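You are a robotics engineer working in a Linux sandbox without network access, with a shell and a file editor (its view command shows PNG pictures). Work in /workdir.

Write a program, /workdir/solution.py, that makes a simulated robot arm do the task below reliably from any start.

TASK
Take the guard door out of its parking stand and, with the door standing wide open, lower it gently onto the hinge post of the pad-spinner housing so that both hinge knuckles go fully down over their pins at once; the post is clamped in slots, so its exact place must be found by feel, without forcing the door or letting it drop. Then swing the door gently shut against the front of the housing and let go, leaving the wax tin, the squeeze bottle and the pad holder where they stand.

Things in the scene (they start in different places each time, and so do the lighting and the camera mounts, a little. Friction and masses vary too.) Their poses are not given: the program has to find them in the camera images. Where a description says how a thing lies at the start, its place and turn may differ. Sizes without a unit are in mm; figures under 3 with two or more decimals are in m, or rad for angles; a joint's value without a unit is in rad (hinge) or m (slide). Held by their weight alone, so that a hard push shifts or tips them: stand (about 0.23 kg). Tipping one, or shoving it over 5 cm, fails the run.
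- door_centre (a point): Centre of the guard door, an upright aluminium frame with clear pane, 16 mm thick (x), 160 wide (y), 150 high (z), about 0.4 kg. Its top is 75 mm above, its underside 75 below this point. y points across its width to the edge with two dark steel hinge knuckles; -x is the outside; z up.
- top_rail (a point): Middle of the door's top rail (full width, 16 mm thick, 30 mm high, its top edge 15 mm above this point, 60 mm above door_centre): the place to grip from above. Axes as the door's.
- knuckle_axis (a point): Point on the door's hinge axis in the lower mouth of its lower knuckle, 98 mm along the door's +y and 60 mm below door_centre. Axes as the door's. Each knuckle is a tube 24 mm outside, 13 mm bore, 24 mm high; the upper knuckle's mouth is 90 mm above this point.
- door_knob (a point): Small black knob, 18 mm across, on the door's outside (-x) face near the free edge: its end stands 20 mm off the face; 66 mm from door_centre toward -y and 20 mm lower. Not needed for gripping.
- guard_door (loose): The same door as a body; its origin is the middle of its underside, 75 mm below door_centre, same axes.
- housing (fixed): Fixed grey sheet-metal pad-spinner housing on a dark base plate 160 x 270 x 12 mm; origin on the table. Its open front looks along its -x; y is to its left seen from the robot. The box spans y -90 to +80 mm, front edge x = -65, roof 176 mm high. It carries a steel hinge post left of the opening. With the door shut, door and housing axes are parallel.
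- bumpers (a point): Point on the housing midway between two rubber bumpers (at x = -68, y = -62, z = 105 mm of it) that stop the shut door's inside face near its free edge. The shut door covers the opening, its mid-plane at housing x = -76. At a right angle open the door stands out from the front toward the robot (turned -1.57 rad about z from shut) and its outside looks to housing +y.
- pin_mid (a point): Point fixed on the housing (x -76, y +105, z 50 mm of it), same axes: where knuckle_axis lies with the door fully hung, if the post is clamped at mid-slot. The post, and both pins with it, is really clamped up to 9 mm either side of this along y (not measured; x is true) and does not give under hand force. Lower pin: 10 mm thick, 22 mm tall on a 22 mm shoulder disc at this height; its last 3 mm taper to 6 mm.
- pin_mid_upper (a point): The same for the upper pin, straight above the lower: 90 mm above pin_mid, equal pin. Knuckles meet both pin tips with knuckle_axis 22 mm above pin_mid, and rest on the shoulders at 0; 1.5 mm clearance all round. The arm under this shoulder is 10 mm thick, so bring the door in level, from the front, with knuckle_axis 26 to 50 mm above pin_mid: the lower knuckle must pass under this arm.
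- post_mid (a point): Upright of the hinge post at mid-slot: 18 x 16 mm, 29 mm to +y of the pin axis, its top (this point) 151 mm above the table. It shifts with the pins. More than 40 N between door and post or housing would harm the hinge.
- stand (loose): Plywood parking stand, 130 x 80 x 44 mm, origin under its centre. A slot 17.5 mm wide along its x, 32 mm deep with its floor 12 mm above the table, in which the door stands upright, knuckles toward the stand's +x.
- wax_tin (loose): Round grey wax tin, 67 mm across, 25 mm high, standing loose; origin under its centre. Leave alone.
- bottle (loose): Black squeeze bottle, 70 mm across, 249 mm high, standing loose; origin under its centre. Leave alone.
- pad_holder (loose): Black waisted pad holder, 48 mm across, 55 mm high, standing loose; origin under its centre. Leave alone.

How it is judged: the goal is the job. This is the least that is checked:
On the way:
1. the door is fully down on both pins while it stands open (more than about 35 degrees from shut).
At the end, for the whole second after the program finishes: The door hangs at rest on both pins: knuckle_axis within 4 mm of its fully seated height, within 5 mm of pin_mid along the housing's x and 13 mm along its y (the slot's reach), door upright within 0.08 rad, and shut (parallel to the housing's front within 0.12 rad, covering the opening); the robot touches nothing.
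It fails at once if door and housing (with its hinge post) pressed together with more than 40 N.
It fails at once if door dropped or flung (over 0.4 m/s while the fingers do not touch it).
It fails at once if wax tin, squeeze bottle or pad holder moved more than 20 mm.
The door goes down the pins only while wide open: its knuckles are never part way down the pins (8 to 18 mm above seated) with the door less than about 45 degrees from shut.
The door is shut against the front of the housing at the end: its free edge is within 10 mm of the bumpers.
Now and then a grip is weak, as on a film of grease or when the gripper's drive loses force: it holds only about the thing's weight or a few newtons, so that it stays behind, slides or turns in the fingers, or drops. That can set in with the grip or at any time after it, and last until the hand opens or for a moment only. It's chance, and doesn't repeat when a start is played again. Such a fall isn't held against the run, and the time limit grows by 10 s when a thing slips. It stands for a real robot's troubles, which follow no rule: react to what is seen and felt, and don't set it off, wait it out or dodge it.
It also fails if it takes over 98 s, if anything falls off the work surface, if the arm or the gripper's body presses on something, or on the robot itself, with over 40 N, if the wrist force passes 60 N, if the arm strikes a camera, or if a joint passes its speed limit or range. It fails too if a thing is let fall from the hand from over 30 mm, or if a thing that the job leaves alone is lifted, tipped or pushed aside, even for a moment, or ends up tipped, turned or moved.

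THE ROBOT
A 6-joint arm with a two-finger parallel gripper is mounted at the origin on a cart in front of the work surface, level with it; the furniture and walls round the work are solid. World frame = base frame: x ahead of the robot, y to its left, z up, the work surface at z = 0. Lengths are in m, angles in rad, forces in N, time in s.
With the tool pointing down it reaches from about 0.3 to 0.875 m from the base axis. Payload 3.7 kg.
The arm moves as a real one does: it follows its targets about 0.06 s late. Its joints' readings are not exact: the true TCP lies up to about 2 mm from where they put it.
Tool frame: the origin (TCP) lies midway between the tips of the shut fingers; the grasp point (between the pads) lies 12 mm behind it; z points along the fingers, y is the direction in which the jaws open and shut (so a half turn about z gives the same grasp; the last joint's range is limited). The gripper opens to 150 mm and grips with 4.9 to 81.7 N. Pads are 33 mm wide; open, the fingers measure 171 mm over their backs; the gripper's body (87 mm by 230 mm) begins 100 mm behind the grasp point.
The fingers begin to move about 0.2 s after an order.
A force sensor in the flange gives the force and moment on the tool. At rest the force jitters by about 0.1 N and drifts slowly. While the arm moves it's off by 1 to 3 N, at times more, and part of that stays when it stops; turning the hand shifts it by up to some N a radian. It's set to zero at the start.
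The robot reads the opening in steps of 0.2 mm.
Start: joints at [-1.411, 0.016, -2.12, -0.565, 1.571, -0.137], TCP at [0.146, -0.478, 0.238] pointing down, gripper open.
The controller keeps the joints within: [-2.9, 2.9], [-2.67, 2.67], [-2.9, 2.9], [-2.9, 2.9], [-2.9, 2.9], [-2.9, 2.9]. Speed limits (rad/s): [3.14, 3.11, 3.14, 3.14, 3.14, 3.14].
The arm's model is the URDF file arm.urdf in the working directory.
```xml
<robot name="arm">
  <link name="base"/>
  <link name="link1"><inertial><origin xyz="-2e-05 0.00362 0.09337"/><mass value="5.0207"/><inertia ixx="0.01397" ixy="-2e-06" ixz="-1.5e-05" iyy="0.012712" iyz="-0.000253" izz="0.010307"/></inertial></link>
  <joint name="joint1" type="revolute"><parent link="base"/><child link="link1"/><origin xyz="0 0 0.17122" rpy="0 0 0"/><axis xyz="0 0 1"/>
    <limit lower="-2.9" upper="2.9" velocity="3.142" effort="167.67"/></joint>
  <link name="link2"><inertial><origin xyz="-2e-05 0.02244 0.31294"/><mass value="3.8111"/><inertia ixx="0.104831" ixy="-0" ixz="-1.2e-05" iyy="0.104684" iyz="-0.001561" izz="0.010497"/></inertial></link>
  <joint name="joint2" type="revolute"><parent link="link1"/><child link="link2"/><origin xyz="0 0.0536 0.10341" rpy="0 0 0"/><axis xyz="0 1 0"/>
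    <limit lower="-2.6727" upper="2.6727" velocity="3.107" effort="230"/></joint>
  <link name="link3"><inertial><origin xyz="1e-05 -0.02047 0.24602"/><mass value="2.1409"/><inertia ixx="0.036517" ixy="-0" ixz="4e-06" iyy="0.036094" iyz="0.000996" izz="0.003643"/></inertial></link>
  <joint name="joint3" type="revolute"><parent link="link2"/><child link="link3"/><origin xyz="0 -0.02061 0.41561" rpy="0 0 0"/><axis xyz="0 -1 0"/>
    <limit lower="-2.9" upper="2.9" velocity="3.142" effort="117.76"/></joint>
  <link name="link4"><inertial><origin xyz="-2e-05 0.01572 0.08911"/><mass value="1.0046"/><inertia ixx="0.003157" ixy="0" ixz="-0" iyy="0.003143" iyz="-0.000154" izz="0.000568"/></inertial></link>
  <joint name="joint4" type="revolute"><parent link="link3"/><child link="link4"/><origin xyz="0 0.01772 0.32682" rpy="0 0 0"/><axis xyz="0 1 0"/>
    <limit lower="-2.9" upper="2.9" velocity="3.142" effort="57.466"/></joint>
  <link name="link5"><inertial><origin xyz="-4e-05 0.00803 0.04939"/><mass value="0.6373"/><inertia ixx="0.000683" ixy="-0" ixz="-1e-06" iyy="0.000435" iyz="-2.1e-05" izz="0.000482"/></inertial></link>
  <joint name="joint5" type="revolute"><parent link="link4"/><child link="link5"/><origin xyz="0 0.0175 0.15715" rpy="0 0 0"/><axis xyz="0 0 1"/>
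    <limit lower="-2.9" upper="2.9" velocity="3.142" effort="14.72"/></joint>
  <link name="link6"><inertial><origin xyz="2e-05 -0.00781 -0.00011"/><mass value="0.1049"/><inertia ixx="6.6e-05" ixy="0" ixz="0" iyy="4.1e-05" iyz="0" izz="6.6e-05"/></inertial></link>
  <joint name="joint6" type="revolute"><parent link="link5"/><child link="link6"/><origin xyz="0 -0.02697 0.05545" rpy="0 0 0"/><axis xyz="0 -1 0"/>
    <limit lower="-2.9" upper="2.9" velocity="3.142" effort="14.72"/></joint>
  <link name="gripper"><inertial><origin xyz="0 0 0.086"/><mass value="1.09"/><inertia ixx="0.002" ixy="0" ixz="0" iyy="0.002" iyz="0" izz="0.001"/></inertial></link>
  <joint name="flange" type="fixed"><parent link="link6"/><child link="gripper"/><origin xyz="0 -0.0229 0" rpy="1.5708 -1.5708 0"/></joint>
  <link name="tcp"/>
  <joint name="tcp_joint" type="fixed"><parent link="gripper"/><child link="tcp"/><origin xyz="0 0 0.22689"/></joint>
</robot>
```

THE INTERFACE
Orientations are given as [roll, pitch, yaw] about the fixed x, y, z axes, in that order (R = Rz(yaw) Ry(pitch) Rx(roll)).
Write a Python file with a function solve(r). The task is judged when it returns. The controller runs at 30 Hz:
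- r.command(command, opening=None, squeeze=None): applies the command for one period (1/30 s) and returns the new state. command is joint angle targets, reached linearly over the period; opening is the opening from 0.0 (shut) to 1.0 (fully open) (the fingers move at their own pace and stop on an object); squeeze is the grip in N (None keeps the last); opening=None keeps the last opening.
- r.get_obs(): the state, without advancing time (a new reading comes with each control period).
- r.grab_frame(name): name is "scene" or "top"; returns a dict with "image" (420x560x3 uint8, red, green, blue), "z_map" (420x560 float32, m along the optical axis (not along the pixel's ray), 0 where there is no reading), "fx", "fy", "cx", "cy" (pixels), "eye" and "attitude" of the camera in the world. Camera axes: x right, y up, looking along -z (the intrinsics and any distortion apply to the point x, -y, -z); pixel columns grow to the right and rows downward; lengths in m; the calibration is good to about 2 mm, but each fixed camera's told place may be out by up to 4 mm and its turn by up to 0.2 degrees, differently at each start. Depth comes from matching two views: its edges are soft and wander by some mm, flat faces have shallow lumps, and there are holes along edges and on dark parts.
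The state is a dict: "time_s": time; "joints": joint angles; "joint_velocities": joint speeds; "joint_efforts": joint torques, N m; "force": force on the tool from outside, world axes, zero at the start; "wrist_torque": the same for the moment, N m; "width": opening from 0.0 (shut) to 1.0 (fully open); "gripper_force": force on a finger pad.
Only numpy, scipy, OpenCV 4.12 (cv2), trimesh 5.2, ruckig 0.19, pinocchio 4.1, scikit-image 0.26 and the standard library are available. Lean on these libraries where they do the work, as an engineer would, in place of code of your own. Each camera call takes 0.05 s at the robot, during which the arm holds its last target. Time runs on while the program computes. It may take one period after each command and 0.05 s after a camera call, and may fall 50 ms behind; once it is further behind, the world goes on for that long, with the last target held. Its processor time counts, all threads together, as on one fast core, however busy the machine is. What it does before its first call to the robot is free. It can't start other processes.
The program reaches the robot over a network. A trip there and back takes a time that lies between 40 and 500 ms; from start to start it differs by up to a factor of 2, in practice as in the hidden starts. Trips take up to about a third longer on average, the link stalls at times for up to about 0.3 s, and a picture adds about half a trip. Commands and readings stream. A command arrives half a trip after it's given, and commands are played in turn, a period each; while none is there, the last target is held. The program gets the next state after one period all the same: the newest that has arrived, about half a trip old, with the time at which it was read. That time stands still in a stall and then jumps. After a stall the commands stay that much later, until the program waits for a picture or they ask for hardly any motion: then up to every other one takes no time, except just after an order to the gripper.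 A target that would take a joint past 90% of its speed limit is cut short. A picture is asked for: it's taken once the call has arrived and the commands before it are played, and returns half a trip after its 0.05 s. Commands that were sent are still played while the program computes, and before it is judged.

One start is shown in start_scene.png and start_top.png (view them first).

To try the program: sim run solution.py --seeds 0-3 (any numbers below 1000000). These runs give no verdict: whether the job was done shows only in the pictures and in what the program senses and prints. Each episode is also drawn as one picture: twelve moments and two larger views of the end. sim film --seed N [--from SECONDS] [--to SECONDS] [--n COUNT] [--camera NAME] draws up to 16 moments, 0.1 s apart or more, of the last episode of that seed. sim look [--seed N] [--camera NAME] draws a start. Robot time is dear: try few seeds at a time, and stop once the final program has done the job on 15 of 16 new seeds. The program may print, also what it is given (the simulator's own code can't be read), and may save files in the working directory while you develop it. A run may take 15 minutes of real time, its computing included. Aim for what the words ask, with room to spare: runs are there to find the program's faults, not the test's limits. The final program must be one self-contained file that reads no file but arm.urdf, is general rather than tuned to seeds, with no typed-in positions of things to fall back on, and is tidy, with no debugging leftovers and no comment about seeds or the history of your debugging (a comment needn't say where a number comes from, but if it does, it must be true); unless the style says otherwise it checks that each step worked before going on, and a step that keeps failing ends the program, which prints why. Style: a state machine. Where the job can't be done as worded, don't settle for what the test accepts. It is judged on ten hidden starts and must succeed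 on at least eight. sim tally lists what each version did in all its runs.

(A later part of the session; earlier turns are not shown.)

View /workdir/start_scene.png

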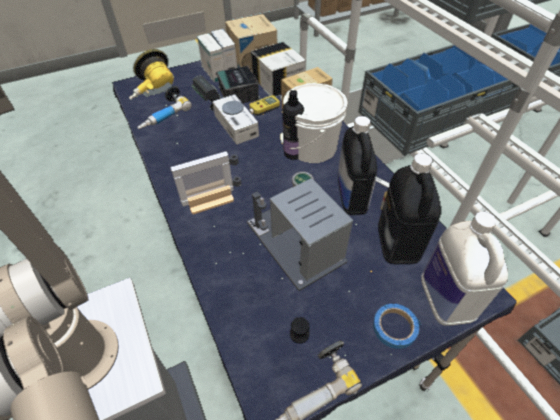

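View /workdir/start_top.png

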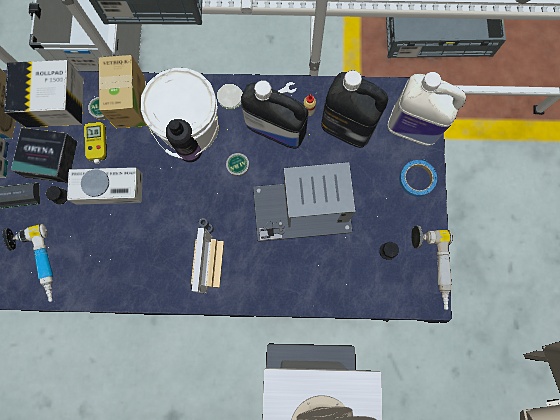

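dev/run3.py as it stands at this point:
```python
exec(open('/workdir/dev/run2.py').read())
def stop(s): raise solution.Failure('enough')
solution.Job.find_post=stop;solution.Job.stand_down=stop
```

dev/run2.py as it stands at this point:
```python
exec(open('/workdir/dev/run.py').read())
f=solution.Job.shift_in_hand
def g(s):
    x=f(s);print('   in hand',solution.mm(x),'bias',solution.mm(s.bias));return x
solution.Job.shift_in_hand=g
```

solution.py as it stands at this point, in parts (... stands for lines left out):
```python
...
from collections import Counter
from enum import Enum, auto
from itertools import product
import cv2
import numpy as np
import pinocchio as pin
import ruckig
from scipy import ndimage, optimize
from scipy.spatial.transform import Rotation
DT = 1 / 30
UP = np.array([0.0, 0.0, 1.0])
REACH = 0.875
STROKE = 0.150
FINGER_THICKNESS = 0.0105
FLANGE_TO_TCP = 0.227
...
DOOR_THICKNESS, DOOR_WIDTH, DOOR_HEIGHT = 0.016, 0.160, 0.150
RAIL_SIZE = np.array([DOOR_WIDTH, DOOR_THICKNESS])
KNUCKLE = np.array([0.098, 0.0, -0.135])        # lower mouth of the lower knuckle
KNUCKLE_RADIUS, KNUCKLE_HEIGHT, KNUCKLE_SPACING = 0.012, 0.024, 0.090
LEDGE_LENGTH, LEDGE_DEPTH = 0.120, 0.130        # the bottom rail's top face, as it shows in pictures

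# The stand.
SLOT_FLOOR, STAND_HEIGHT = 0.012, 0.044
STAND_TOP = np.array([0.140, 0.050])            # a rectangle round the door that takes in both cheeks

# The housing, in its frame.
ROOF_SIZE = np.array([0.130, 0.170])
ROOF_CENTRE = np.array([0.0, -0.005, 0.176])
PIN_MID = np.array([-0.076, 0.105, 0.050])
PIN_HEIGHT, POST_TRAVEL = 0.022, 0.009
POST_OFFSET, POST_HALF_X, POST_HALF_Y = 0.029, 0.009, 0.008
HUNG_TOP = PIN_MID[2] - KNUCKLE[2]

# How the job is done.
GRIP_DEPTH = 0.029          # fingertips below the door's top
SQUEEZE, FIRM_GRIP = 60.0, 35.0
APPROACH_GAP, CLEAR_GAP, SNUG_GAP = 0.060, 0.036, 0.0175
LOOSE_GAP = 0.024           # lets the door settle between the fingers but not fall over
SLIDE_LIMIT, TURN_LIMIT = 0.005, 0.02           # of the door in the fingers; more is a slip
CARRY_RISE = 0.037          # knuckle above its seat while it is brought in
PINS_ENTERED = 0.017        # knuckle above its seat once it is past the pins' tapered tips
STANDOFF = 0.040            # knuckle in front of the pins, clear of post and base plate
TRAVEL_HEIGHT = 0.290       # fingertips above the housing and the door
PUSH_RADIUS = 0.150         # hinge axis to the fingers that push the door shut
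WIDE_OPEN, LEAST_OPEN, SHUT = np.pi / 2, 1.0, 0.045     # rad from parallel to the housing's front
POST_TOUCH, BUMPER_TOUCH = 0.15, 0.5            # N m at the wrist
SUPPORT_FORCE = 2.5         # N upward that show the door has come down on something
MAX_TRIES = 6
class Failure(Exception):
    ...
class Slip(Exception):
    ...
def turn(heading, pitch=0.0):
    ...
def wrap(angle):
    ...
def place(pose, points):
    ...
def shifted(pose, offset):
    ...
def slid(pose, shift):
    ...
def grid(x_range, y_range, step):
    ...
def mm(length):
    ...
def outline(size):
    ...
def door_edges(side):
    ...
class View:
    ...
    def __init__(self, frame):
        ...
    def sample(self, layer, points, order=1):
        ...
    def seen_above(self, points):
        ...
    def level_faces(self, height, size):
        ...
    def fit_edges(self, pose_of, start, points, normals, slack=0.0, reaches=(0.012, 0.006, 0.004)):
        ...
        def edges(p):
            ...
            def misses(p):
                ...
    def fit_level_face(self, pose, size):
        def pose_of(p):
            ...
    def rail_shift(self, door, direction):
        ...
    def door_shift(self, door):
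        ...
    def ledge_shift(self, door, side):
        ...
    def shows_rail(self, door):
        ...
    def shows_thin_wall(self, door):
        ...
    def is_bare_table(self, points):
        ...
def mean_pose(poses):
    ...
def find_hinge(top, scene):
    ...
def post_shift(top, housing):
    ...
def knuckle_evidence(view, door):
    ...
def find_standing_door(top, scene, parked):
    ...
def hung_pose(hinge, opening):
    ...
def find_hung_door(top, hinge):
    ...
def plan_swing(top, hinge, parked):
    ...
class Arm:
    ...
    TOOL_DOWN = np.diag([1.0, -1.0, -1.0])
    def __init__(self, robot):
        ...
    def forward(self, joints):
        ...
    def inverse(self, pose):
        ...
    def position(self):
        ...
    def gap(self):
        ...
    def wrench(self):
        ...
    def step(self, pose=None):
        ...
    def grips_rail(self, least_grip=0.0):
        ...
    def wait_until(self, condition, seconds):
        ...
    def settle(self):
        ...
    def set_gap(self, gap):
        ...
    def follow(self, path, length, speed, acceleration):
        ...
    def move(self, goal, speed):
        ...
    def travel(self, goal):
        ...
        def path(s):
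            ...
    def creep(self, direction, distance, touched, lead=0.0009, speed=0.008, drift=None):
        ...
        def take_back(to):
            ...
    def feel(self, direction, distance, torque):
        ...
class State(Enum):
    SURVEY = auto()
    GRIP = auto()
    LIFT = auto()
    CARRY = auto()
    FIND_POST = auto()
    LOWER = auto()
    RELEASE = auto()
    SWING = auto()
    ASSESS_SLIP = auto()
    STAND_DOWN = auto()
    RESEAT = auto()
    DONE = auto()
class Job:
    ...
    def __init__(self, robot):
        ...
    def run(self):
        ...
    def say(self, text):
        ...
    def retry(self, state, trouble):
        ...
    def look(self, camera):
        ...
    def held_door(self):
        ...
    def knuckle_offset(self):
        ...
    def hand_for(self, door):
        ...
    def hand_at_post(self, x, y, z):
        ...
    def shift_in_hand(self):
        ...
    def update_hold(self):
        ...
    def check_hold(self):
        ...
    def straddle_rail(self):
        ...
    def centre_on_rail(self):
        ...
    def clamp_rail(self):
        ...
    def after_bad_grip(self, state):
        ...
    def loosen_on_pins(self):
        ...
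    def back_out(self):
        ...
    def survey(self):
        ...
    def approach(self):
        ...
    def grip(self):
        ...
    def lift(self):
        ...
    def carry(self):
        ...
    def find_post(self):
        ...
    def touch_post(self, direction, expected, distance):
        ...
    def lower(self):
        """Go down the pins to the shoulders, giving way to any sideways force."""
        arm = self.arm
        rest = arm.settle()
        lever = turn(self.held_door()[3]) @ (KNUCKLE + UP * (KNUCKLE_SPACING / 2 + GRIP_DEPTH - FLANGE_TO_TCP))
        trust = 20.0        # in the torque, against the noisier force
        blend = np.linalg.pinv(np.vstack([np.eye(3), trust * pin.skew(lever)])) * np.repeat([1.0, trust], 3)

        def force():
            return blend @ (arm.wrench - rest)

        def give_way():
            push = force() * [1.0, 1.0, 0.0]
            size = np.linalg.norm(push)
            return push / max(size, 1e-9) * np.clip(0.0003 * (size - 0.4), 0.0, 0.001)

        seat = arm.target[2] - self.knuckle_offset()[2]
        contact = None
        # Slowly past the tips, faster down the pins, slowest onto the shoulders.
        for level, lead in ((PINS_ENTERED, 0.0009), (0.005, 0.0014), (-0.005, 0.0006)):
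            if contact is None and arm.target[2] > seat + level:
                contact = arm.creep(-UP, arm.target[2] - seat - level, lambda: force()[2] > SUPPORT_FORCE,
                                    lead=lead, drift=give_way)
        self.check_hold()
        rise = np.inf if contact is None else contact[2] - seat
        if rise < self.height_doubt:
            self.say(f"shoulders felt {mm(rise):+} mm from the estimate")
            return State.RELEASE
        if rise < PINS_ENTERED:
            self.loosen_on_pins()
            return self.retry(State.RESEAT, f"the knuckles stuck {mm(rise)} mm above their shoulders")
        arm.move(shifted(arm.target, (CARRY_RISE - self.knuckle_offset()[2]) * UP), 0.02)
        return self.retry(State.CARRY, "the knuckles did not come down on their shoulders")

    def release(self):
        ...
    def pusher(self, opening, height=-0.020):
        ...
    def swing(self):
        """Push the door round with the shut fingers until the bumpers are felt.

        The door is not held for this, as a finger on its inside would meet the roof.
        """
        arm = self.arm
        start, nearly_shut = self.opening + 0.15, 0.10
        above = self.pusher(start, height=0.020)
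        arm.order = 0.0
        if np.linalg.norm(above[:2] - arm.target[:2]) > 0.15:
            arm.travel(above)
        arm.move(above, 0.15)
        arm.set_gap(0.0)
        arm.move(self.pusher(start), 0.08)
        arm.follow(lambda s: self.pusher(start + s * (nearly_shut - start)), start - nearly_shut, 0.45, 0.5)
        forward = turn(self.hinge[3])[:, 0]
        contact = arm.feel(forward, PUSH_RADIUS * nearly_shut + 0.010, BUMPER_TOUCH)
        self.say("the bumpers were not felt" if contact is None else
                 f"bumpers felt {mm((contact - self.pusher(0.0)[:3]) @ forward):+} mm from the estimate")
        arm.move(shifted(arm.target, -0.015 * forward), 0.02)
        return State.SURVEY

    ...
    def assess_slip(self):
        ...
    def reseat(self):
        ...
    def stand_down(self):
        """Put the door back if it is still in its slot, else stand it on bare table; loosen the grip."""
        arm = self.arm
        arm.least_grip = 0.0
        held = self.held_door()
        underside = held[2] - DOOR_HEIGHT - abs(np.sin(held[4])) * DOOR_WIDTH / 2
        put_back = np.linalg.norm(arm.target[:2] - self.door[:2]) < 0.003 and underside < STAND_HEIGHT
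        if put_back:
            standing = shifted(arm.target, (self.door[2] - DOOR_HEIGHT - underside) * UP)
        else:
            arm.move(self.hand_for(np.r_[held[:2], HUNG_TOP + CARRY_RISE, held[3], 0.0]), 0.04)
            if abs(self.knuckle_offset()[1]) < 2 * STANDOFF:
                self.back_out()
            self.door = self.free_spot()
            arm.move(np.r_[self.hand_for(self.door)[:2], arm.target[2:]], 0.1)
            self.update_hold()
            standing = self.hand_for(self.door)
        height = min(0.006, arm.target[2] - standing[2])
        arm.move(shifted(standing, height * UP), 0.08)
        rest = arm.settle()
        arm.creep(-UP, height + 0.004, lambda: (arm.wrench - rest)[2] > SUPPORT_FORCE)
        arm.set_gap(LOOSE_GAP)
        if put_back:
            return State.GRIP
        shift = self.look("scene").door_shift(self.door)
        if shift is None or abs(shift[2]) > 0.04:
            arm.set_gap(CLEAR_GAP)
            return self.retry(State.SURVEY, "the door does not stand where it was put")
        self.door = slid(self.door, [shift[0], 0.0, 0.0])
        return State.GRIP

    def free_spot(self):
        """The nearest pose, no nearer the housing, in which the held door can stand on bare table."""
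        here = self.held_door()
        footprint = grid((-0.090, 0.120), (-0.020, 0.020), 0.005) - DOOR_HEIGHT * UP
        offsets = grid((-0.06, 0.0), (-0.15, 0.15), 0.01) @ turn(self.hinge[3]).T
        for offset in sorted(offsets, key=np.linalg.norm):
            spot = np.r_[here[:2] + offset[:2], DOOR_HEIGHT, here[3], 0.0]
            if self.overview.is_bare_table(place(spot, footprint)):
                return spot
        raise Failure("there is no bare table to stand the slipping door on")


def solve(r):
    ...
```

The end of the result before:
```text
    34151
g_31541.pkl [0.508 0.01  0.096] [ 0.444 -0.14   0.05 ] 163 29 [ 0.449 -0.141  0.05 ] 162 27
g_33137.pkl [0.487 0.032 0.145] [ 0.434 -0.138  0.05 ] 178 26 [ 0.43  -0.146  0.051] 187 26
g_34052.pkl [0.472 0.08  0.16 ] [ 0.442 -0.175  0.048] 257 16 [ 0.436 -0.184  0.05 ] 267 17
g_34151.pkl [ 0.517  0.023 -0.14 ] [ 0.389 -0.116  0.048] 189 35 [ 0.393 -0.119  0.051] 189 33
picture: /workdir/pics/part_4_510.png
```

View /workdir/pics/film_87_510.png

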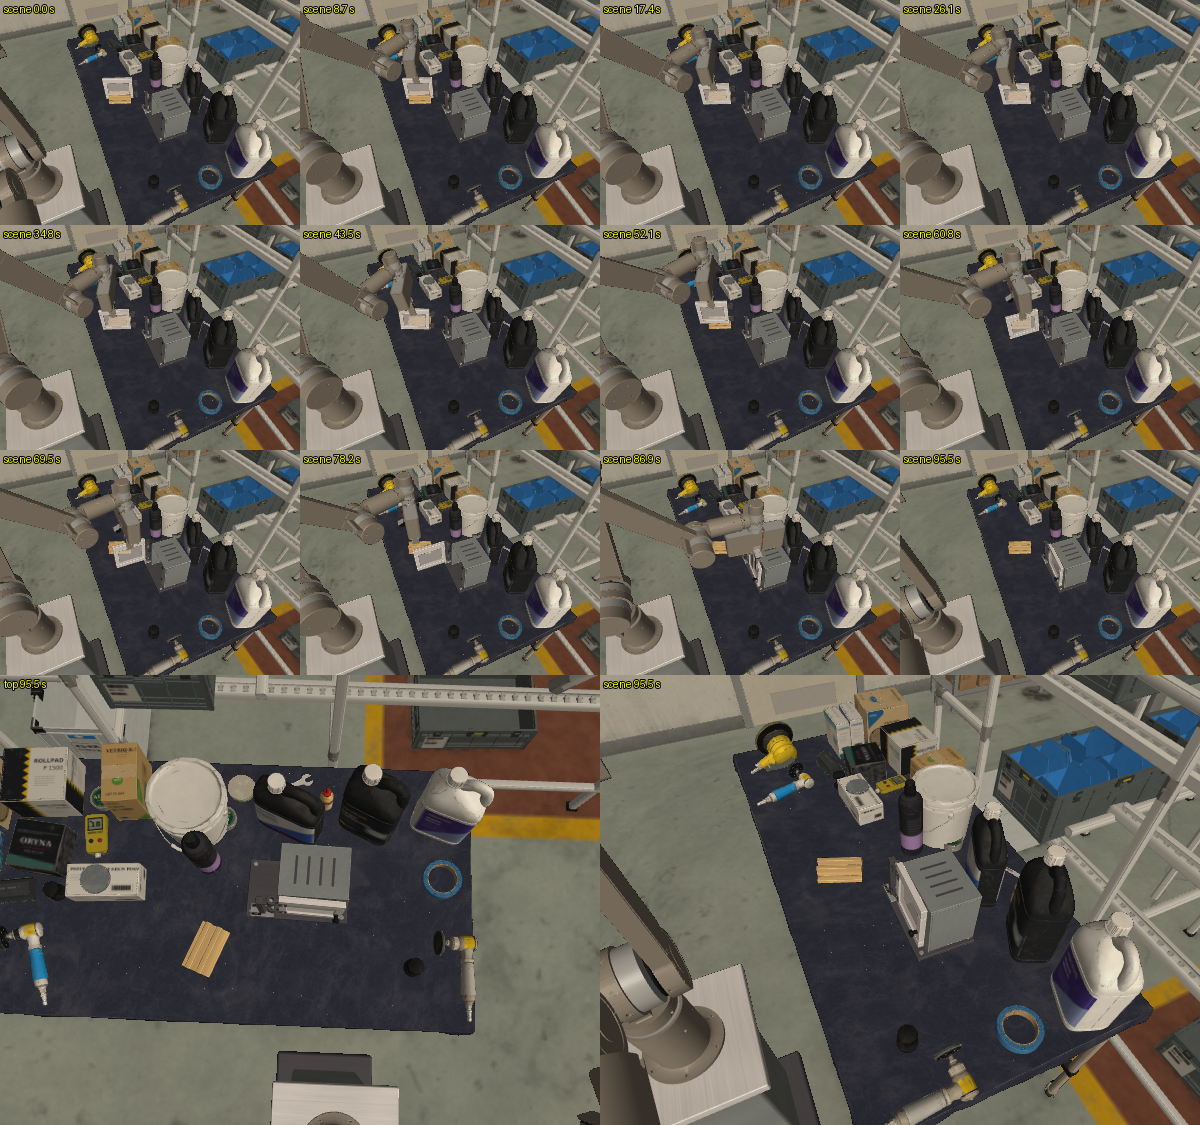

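```bash
cd /workdir; cat > dev/run3.py <<'E'
exec(open('/workdir/dev/run2.py').read().replace("solution.mm(s.bias)","s.bias"))
g0=solution.Job.lift;n=[0]
def stop(s): raise solution.Failure('enough')
solution.Job.find_post=stop
E
sim run dev/run3.py --seeds 510 | tee /tmp/o; F=$(grep -o 'data/r_[0-9]*.pkl' /tmp/o); python - <<'E'
import pickle,cv2,numpy as np,re
p=re.findall(r'/workdir/data/r_\d+.pkl',open('/tmp/o').read())[0]
log,fr,m=pickle.load(open(p,'rb'))
ims=[cv2.resize(f['image'][110:230,170:290,::-1],None,fx=4.5,fy=4.5,interpolation=cv2.INTER_CUBIC) for f in fr if f['name']=='scene'][3:15]
ims+=[ims[0]*0]*(12-len(ims))
cv2.imwrite('/workdir/pics/z1.png',np.vstack([np.hstack(ims[i:i+4]) for i in(0,4,8)]))
E
```

View /workdir/pics/z1.png

```text
seed 510: ran (14.85 s, 0.18 s of it while the program computed)
  peaks (forces smoothed over 0.04 s; joint_speed as a share of its limit): {'wrist_N': 7.86, 'joint_speed': 0.37}
  printed:
      0.0 s  SURVEY
      0.4 s  there is room to hang the door 90 degrees open
      3.7 s  GRIP
      8.9 s  LIFT
       in hand [0.  0.6 3.4] bias -0.008302141710301348
     10.7 s  CARRY
       in hand [0.  0.9 6. ] bias -0.008302141710301348
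     13.5 s  FIND_POST
    Stopped: enough
    saved /workdir/data/r_33262.pkl
seed 510 drawn, picture: /workdir/pics/film_89_510.png
1 run
```

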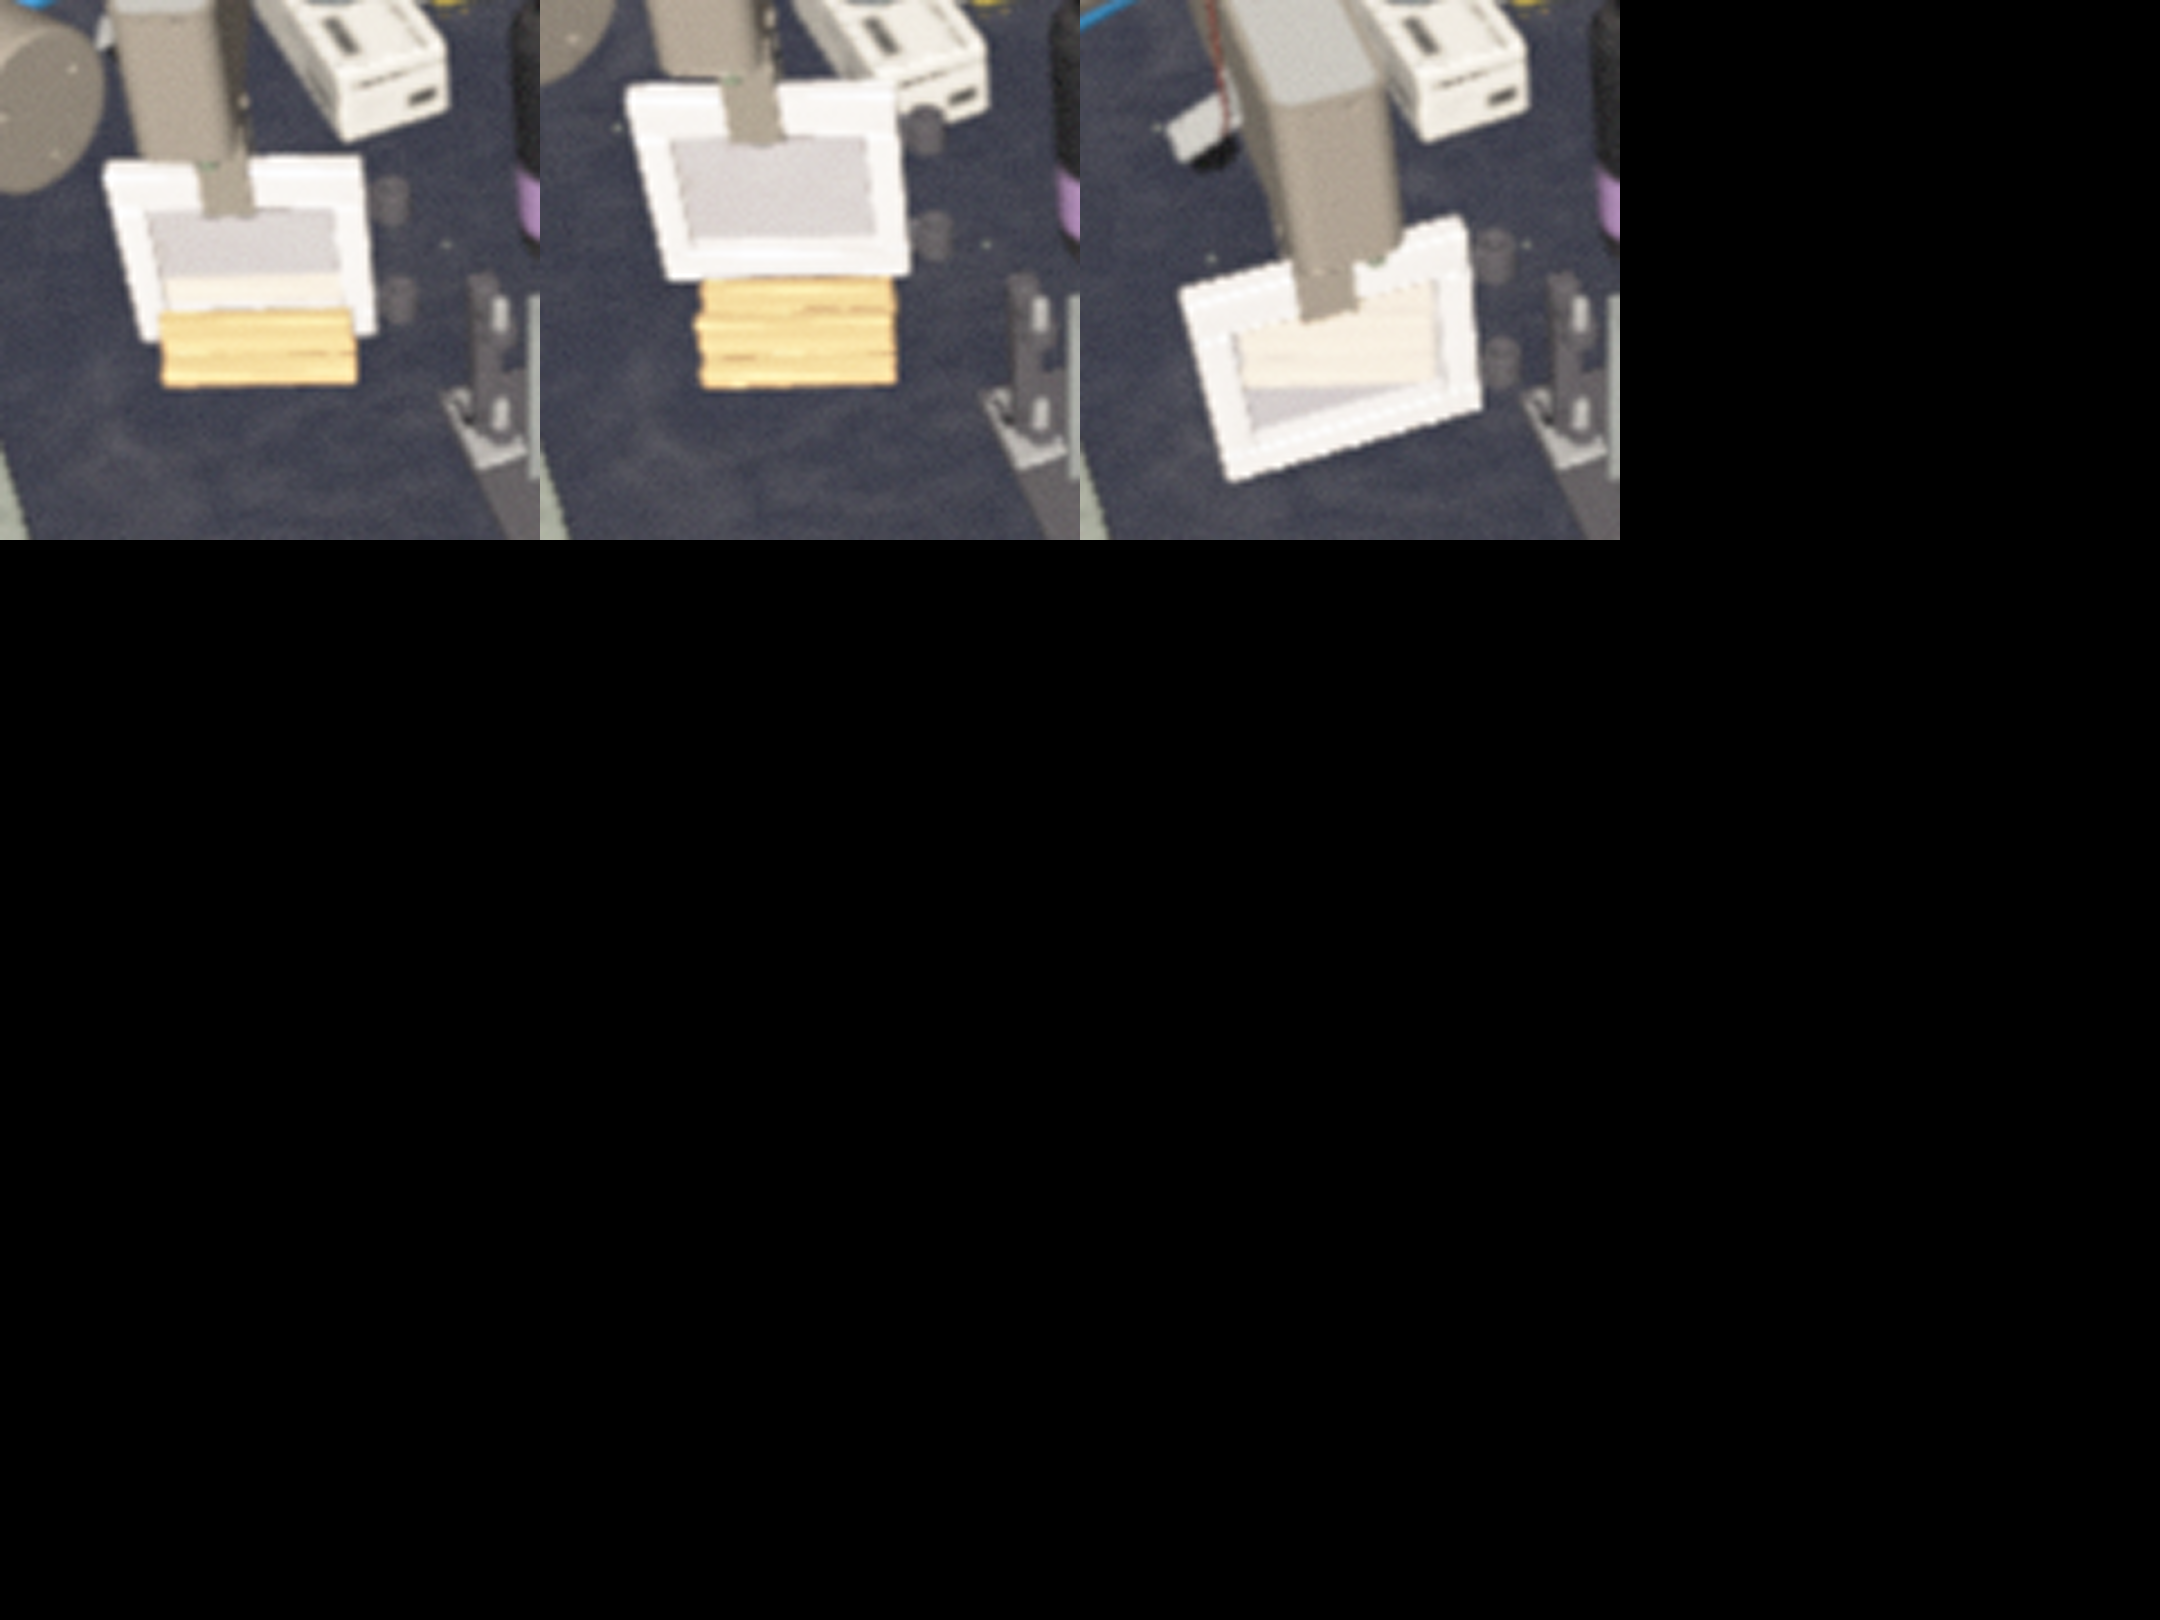

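```bash
cd /workdir; cat > dev/spot.py <<'E'
import sys;sys.path[:0]=['/workdir']
from solution import *
import pickle,glob,time
ims=[]
for p in ['data/r_33262.pkl']+sorted(glob.glob('data/r_*'))[:11]:
  log,fr,m=pickle.load(open(p,'rb'))
  class R:
    def get_obs(s): return log[0][2]
  a,b=View(fr[0]),View(fr[1]);J=Job(R());J.hinge=find_hinge(a,b);J.parked=d=find_standing_door(a,b,None);J.overview=a;J.hold=np.array([0,.029,0]);J.arm.target=J.hand_for(shifted(d,.06*UP))
  t=time.time();s=J.free_spot();o=(s-d)[:3]@turn(d[3]);print(p,mm(o[:2]),round(time.time()-t,3),end='');
  J.opening=WIDE_OPEN;J.arm.target=J.hand_at_post(-STANDOFF,POST_OFFSET,CARRY_RISE);print('  at standoff',mm((J.free_spot()-J.held_door())[:2]))
  X,Y=np.meshgrid(np.arange(.15,-.2,-.001),np.arange(.15,-.15,-.001),indexing='ij')
  im=np.stack([a.sample(a.frame['image'][...,c].astype(float),place(np.r_[d[:2],.012,d[3:]],np.stack([X,Y,X*0],-1))) for c in(2,1,0)],-1).astype(np.uint8).copy()
  o=(o*1000).astype(int);cv2.rectangle(im,(int(150-o[1]-8),int(150-o[0]-80)),(int(150-o[1]+8),int(150-o[0]+80)),(0,0,255));ims.append(im)
cv2.imwrite('pics/z1.png',np.vstack([np.hstack(ims[:6]),np.hstack(ims[6:])]))
E
OMP_NUM_THREADS=1 python dev/spot.py
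```

View /workdir/pics/z1.png

```text
data/r_33262.pkl [ -5.3 -44.4] 0.002  at standoff [0. 0.]
data/r_30577.pkl [-12.  -43.1] 0.002  at standoff [  0.3 -10. ]
data/r_30967.pkl [  3.9 -59.9] 0.003  at standoff [0. 0.]
data/r_31057.pkl [ 15.1 -58.1] 0.003  at standoff [0. 0.]
data/r_31275.pkl [-35.  -48.7] 0.003  at standoff [0. 0.]
data/r_31501.pkl [-20.7 -52.6] 0.003  at standoff [0. 0.]
data/r_31530.pkl [ 10.3 -52.9] 0.003  at standoff [  5.8 -49.7]
data/r_32379.pkl [-3.2 58.2] 0.003  at standoff [0. 0.]
data/r_32530.pkl [-25.7 -65.1] 0.004  at standoff [0. 0.]
data/r_32756.pkl [-15.  -58.1] 0.003  at standoff [0. 0.]
data/r_32974.pkl [-19.   61.2] 0.004  at standoff [0. 0.]
data/r_33262.pkl [ -5.3 -44.4] 0.002  at standoff [0. 0.]
```

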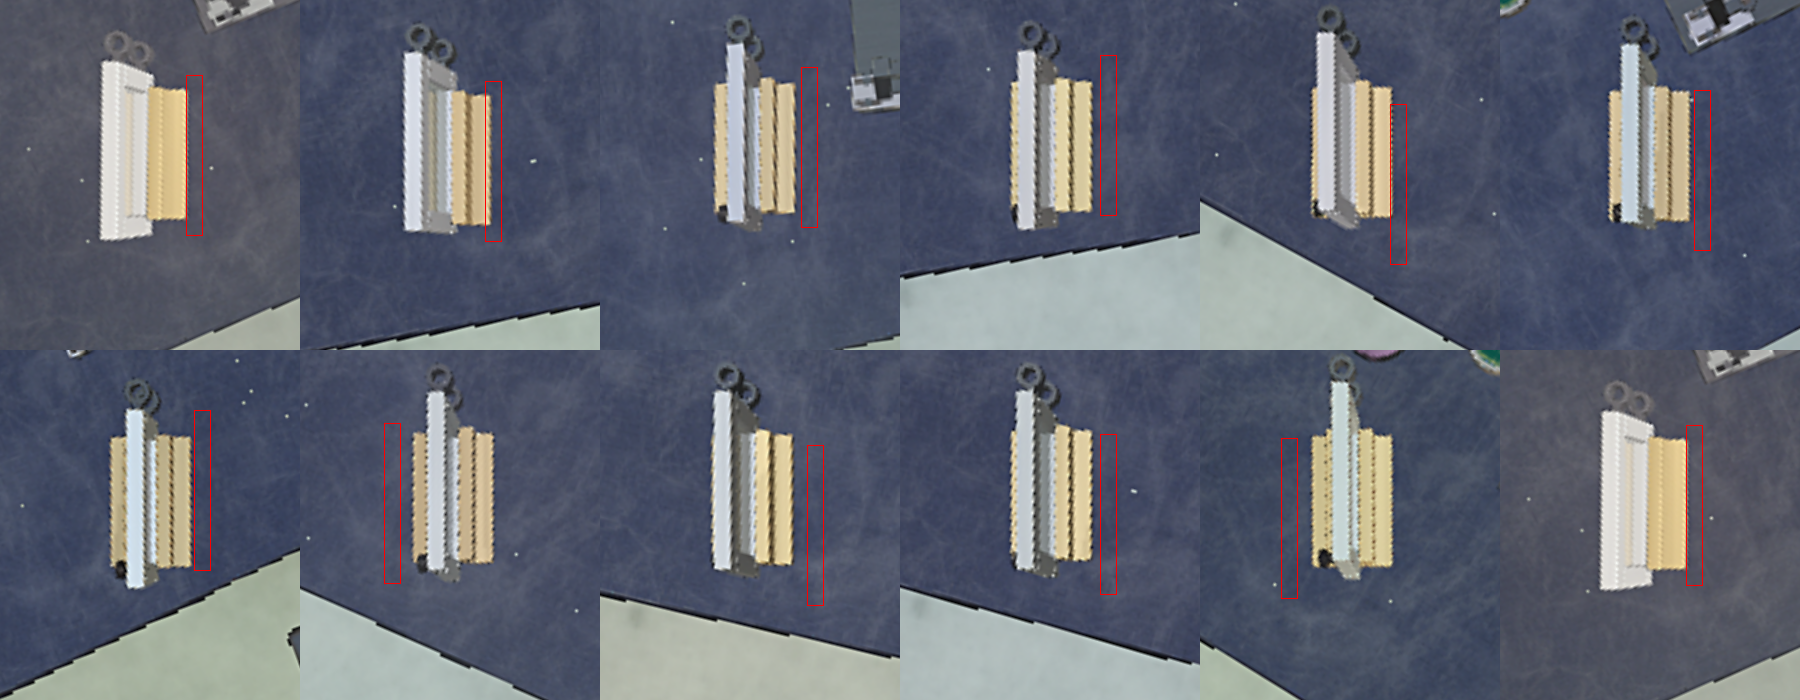

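```bash
cd /workdir; python - <<'E'
exec(open('dev/ed.py').read())
rep('''            if self.overview.is_bare_table(place(spot, footprint)):
                return spot
''','''            points = place(spot, footprint)
            # The stand's foot and the base plate are too low to be told from the table by depth.
            on_stand = np.all(abs((points - self.parked[:3]) @ turn(self.parked[3]))[:, :2] < STAND_FOOT / 2, axis=1)
            x, y, _ = ((points - self.hinge[:3]) @ turn(self.hinge[3])).T
            on_plate = (x > PLATE_CORNER[0]) & (y < PLATE_CORNER[1])
            if not np.any(on_stand | on_plate) and self.overview.is_bare_table(points):
                return spot
''')
rep('''both cheeks
''','''both cheeks
STAND_FOOT = np.array([0.140, 0.090])           # and one that takes in its foot
''')
rep('''HUNG_TOP = ''','''PLATE_CORNER = (-0.015, 0.070)                  # the base plate's front left corner, from the pins
HUNG_TOP = ''')
rep('''        arm.move(shifted(standing, height * UP), 0.08)
        rest = arm.settle()
''','''        rest = arm.settle()
        arm.move(shifted(standing, height * UP), 0.08)
''')
rep('''SUPPORT_FORCE)
        arm.set_gap(LOOSE_GAP)''','''SUPPORT_FORCE)
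        arm.set_gap(LOOSE_GAP)''')
rep('''        arm.move(shifted(standing, height * UP), 0.08)
''','''        arm.move(shifted(standing, height * UP), 0.08)
        arm.settle()
''')
save()
E
awk 'length>120' solution.py; OMP_NUM_THREADS=1 python dev/spot.py
cat > dev/force.py <<'E'
exec(open('/workdir/dev/run.py').read())
c=solution.Job.check_hold
def once(s):
    if s.trouble is None: raise solution.Slip('forced')
    c(s)
solution.Job.check_hold=once
E
F='s  (LIFT|CARRY|FIND_POST|LOWER|RELEASE|SWING|SURVEY)$|printed|drawn'
sim run dev/force.py --seeds 510 | grep -vE "$F"
```

View /workdir/pics/z1.png

```text
data/r_33262.pkl [ -7.9 -66.6] 0.004  at standoff [0. 0.]
data/r_30577.pkl [ 13.4 -68.7] 0.004  at standoff [  0.3 -10. ]
data/r_30967.pkl [-4.5 69.9] 0.004  at standoff [0. 0.]
data/r_31057.pkl [-13.9 -65.6] 0.004  at standoff [0. 0.]
data/r_31275.pkl [10.6 66.2] 0.004  at standoff [0. 0.]
data/r_31501.pkl [-25.9 -65.8] 0.004  at standoff [0. 0.]
data/r_31530.pkl [ 21.1 -69.7] 0.004  at standoff [  5.8 -49.7]
data/r_32379.pkl [ 1.4 67.1] 0.004  at standoff [0. 0.]
data/r_32530.pkl [-25.7 -65.1] 0.004  at standoff [0. 0.]
data/r_32756.pkl [-17.5 -67.8] 0.004  at standoff [0. 0.]
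data/r_32974.pkl [ 8.8 66.5] 0.004  at standoff [0. 0.]
data/r_33262.pkl [ -7.9 -66.6] 0.004  at standoff [0. 0.]
seed 510: ran (63.43 s, 0.23 s of it while the program computed)
  peaks (forces smoothed over 0.04 s; joint_speed as a share of its limit): {'wrist_N': 11.16, 'joint_speed': 0.37}
      0.4 s  there is room to hang the door 90 degrees open
      3.7 s  GRIP
     10.2 s  slip: forced
     10.2 s  ASSESS_SLIP
     10.8 s  STAND_DOWN
     17.0 s  GRIP
     27.1 s  post felt +2.6 mm from the estimate
     33.3 s  post felt +3.3 mm from the estimate
     42.7 s  shoulders felt -0.2 mm from the estimate
     56.9 s  bumpers felt +5.4 mm from the estimate
     62.0 s  the door hangs 1.3 degrees open
    The door hangs on both pins and is shut.
    saved /workdir/data/r_33262.pkl
1 run
```

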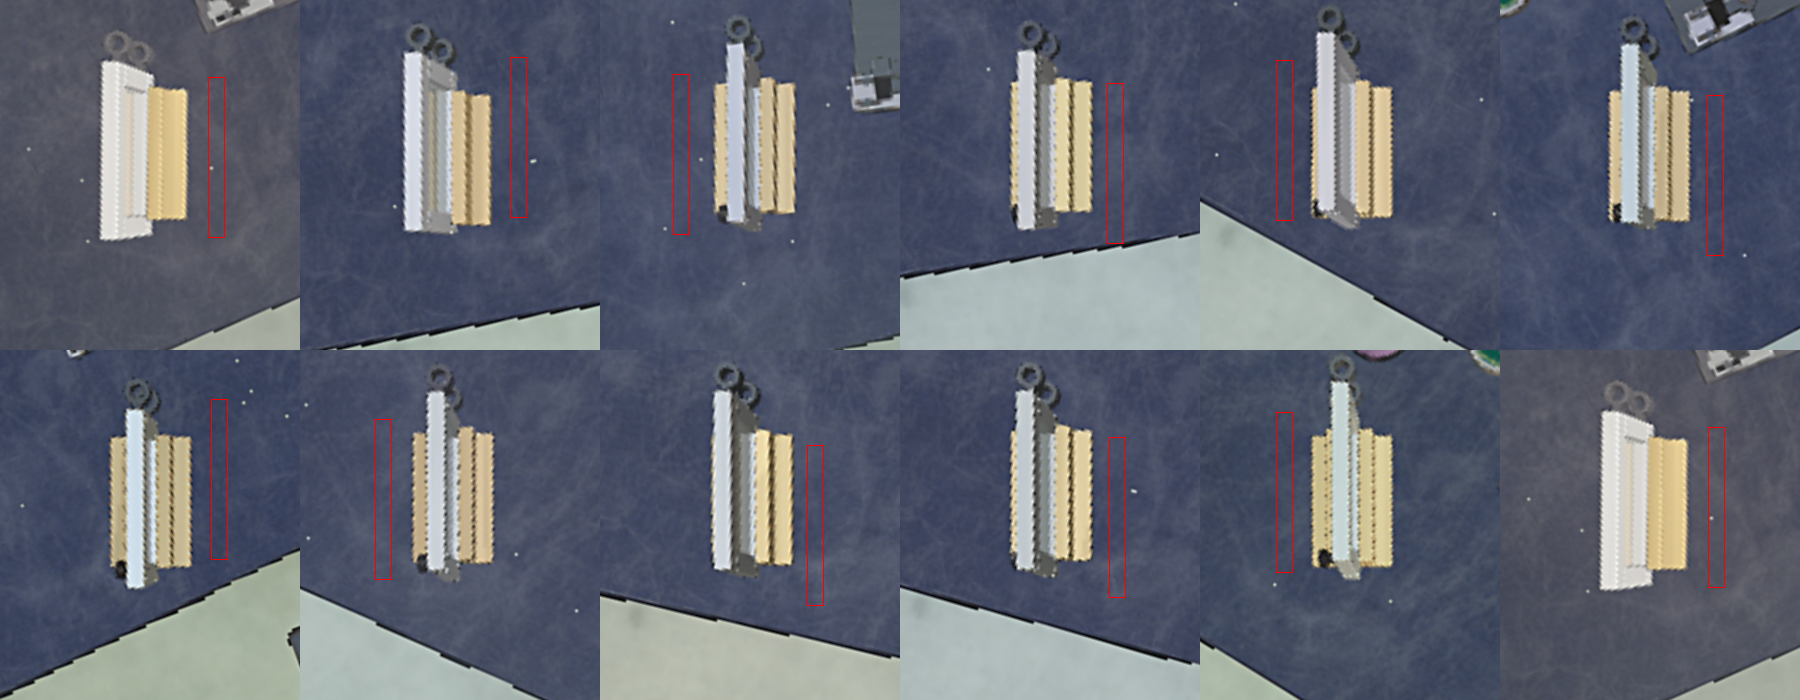

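```bash
cd /workdir; sed -i 's/PUSH_RADIUS \* nearly_shut + 0.010/PUSH_RADIUS * nearly_shut + 0.015/' solution.py
F='s  (GRIP|LIFT|CARRY|FIND_POST|LOWER|RELEASE|SWING|SURVEY)$|printed|drawn|room to hang the door 90'
sim run solution.py --seeds 600-607 | grep -vE "$F"
```

```text
seed 600: ran (51.75 s, 0.17 s of it while the program computed)
  peaks (forces smoothed over 0.04 s; joint_speed as a share of its limit): {'wrist_N': 10.17, 'joint_speed': 0.35}
     16.9 s  post felt +1.9 mm from the estimate
     22.2 s  post felt +0.8 mm from the estimate
     31.8 s  shoulders felt +0.1 mm from the estimate
     45.1 s  bumpers felt +0.9 mm from the estimate
     50.4 s  the door hangs 1.4 degrees open
    The door hangs on both pins and is shut.
seed 601: ran (60.53 s, 0.19 s of it while the program computed)
  peaks (forces smoothed over 0.04 s; joint_speed as a share of its limit): {'wrist_N': 9.92, 'joint_speed': 0.36}
     20.6 s  post felt +0.8 mm from the estimate
     27.4 s  post felt +2.5 mm from the estimate
     38.9 s  shoulders felt +0.7 mm from the estimate
     53.5 s  bumpers felt +1.2 mm from the estimate
     59.1 s  the door hangs 0.9 degrees open
    The door hangs on both pins and is shut.
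seed 602: ran (55.87 s, 0.15 s of it while the program computed)
  peaks (forces smoothed over 0.04 s; joint_speed as a share of its limit): {'wrist_N': 11.47, 'joint_speed': 0.36}
     18.5 s  post felt +0.3 mm from the estimate
     25.5 s  post felt +2.9 mm from the estimate
     36.0 s  shoulders felt +0.2 mm from the estimate
     49.0 s  bumpers felt -2.2 mm from the estimate
     54.5 s  the door hangs 1.3 degrees open
    The door hangs on both pins and is shut.
seed 603: ran (58.76 s, 0.17 s of it while the program computed)
  peaks (forces smoothed over 0.04 s; joint_speed as a share of its limit): {'wrist_N': 12.46, 'joint_speed': 0.36}
     19.3 s  post felt +1.4 mm from the estimate
     25.4 s  post felt -0.5 mm from the estimate
     37.0 s  shoulders felt +0.3 mm from the estimate
     51.9 s  bumpers felt +1.7 mm from the estimate
     57.4 s  the door hangs 1.1 degrees open
    The door hangs on both pins and is shut.
seed 604: ran (58.07 s, 0.17 s of it while the program computed)
  peaks (forces smoothed over 0.04 s; joint_speed as a share of its limit): {'wrist_N': 6.14, 'joint_speed': 0.35}
     19.2 s  post felt +0.6 mm from the estimate
     26.1 s  post felt +1.4 mm from the estimate
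     37.6 s  shoulders felt +0.5 mm from the estimate
     51.3 s  bumpers felt -1.5 mm from the estimate
     56.6 s  the door hangs 1.4 degrees open
    The door hangs on both pins and is shut.
seed 605: ran (55.0 s, 0.15 s of it while the program computed)
  peaks (forces smoothed over 0.04 s; joint_speed as a share of its limit): {'wrist_N': 9.41, 'joint_speed': 0.35}
     18.9 s  post felt +1.0 mm from the estimate
     25.6 s  post felt +4.5 mm from the estimate
     35.6 s  shoulders felt +0.3 mm from the estimate
     48.2 s  bumpers felt -1.9 mm from the estimate
     53.6 s  the door hangs 1.5 degrees open
    The door hangs on both pins and is shut.
seed 606: ran (55.78 s, 0.16 s of it while the program computed)
  peaks (forces smoothed over 0.04 s; joint_speed as a share of its limit): {'wrist_N': 9.93, 'joint_speed': 0.36}
     18.5 s  post felt +0.2 mm from the estimate
     24.4 s  post felt +0.5 mm from the estimate
     35.8 s  shoulders felt -0.1 mm from the estimate
     49.1 s  bumpers felt -1.9 mm from the estimate
     54.4 s  the door hangs 0.9 degrees open
    The door hangs on both pins and is shut.
seed 607: ran (49.73 s, 0.14 s of it while the program computed)
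  peaks (forces smoothed over 0.04 s; joint_speed as a share of its limit): {'wrist_N': 9.87, 'joint_speed': 0.35}
     16.1 s  post felt +1.1 mm from the estimate
     21.7 s  post felt +1.2 mm from the estimate
     30.7 s  shoulders felt +0.3 mm from the estimate
     43.2 s  bumpers felt -0.3 mm from the estimate
     48.4 s  the door hangs 1.2 degrees open
    The door hangs on both pins and is shut.
8 run
```

```bash
cd /workdir; F='s  (GRIP|LIFT|CARRY|FIND_POST|LOWER|RELEASE|SWING|SURVEY)$|printed|drawn|room to hang the door 90'
sim run solution.py --seeds 608-615 | grep -vE "$F"; sim tally | tail -2; cp $(ls -t pics/film_*_615.png | head -1) pics/last.png; grep -niE "seed|debug|open\(" solution.py
```

View /workdir/pics/last.png

```text
seed 608: ran (55.23 s, 0.2 s of it while the program computed)
  peaks (forces smoothed over 0.04 s; joint_speed as a share of its limit): {'wrist_N': 10.25, 'joint_speed': 0.37}
     18.9 s  post felt +0.5 mm from the estimate
     25.4 s  post felt +3.7 mm from the estimate
     35.3 s  shoulders felt +0.4 mm from the estimate
     48.6 s  bumpers felt -0.2 mm from the estimate
     53.8 s  the door hangs 1.4 degrees open
    The door hangs on both pins and is shut.
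seed 609: ran (57.56 s, 0.17 s of it while the program computed)
  peaks (forces smoothed over 0.04 s; joint_speed as a share of its limit): {'wrist_N': 10.71, 'joint_speed': 0.37}
     18.8 s  post felt +0.7 mm from the estimate
     25.8 s  post felt +2.6 mm from the estimate
     37.6 s  shoulders felt +0.1 mm from the estimate
     50.6 s  bumpers felt -3.1 mm from the estimate
     56.2 s  the door hangs 1.5 degrees open
    The door hangs on both pins and is shut.
seed 610: ran (61.37 s, 0.21 s of it while the program computed)
  peaks (forces smoothed over 0.04 s; joint_speed as a share of its limit): {'wrist_N': 9.42, 'joint_speed': 0.35}
     19.8 s  post felt +0.5 mm from the estimate
     27.1 s  post felt +1.7 mm from the estimate
     40.0 s  shoulders felt +0.0 mm from the estimate
     54.5 s  bumpers felt -0.5 mm from the estimate
     60.0 s  the door hangs 1.2 degrees open
    The door hangs on both pins and is shut.
seed 611: ran (55.2 s, 0.16 s of it while the program computed)
  peaks (forces smoothed over 0.04 s; joint_speed as a share of its limit): {'wrist_N': 12.01, 'joint_speed': 0.35}
     17.3 s  post felt -0.1 mm from the estimate
     24.3 s  post felt +3.7 mm from the estimate
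     35.0 s  shoulders felt -0.1 mm from the estimate
     48.4 s  bumpers felt -2.5 mm from the estimate
     53.8 s  the door hangs 1.6 degrees open
    The door hangs on both pins and is shut.
seed 612: ran (50.91 s, 0.18 s of it while the program computed)
  peaks (forces smoothed over 0.04 s; joint_speed as a share of its limit): {'wrist_N': 11.76, 'joint_speed': 0.35}
     15.8 s  post felt +1.0 mm from the estimate
     21.6 s  post felt +1.4 mm from the estimate
     31.5 s  shoulders felt -0.0 mm from the estimate
     44.3 s  bumpers felt -0.9 mm from the estimate
     49.5 s  the door hangs 0.9 degrees open
    The door hangs on both pins and is shut.
seed 613: ran (52.03 s, 0.16 s of it while the program computed)
  peaks (forces smoothed over 0.04 s; joint_speed as a share of its limit): {'wrist_N': 11.98, 'joint_speed': 0.38}
     18.3 s  post felt +1.1 mm from the estimate
     23.8 s  post felt +0.5 mm from the estimate
     33.5 s  shoulders felt +0.3 mm from the estimate
     45.3 s  bumpers felt -4.8 mm from the estimate
     50.6 s  the door hangs 1.4 degrees open
    The door hangs on both pins and is shut.
seed 614: ran (56.9 s, 0.17 s of it while the program computed)
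  peaks (forces smoothed over 0.04 s; joint_speed as a share of its limit): {'wrist_N': 12.76, 'joint_speed': 0.36}
     19.2 s  post felt -0.2 mm from the estimate
     25.7 s  post felt +2.8 mm from the estimate
     36.4 s  shoulders felt +0.8 mm from the estimate
     50.0 s  bumpers felt -0.1 mm from the estimate
     55.5 s  the door hangs 0.9 degrees open
    The door hangs on both pins and is shut.
seed 615: ran (50.65 s, 0.18 s of it while the program computed)
  peaks (forces smoothed over 0.04 s; joint_speed as a share of its limit): {'wrist_N': 10.45, 'joint_speed': 0.36}
     15.6 s  post felt +0.5 mm from the estimate
     21.8 s  post felt +2.8 mm from the estimate
     31.1 s  shoulders felt +0.3 mm from the estimate
     43.9 s  bumpers felt -0.5 mm from the estimate
     49.3 s  the door hangs 1.2 degrees open
    The door hangs on both pins and is shut.
8 run
version 17, dev/force.py: 1 runs, on seeds 510; peak wrist force 11 N, highest fall 0 mm, largest shift of a thing to be left alone 2 mm
version 18, solution.py as it stands: 16 runs, on seeds 600-615; peak wrist force 13 N, highest fall 0 mm, largest shift of a thing to be left alone 2 mm
```

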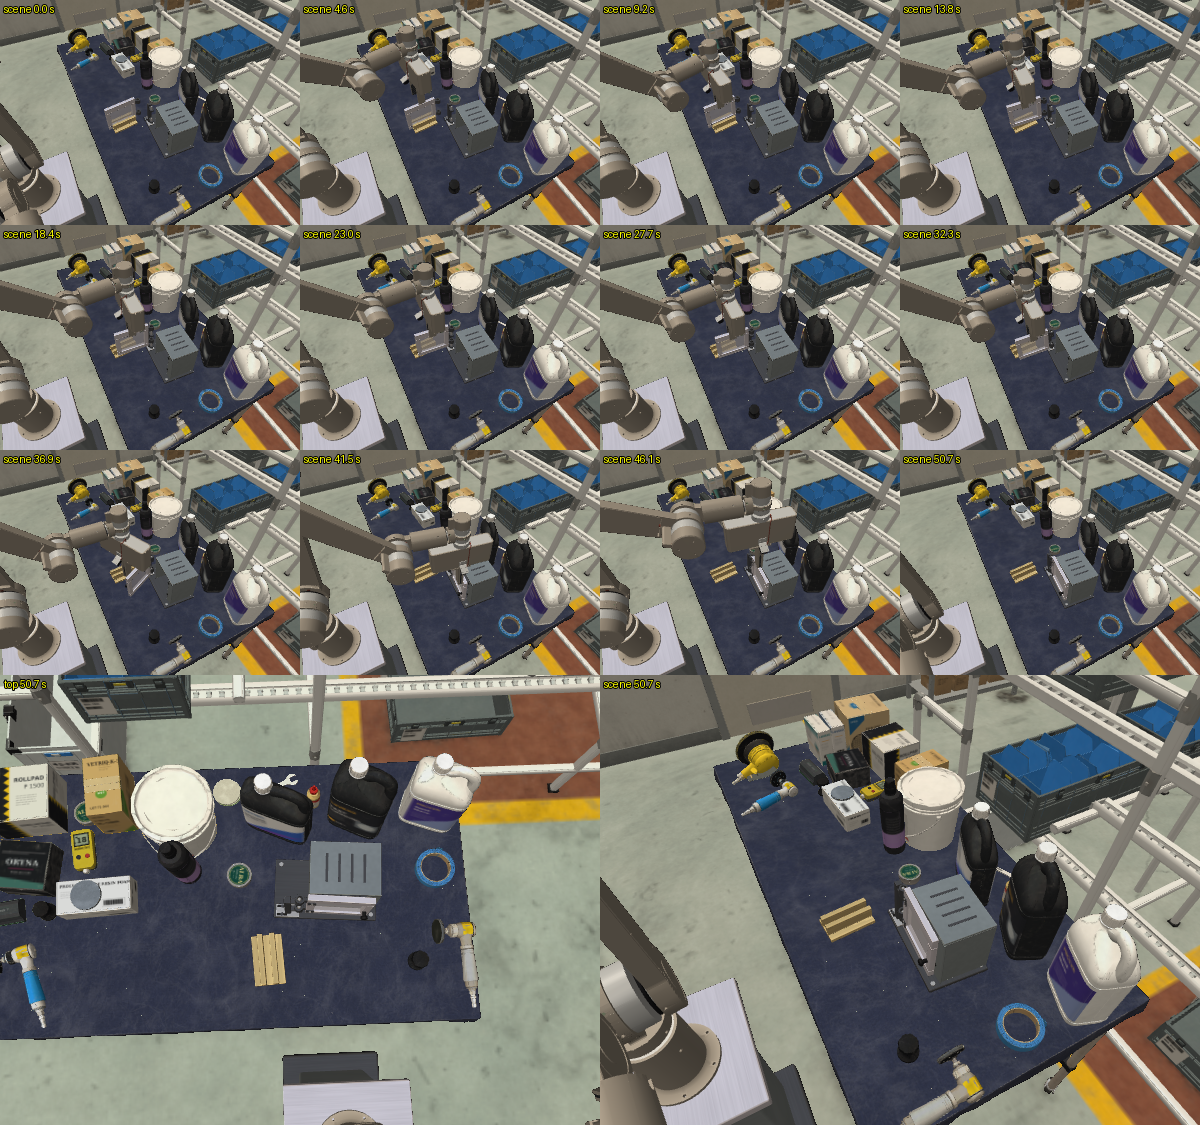

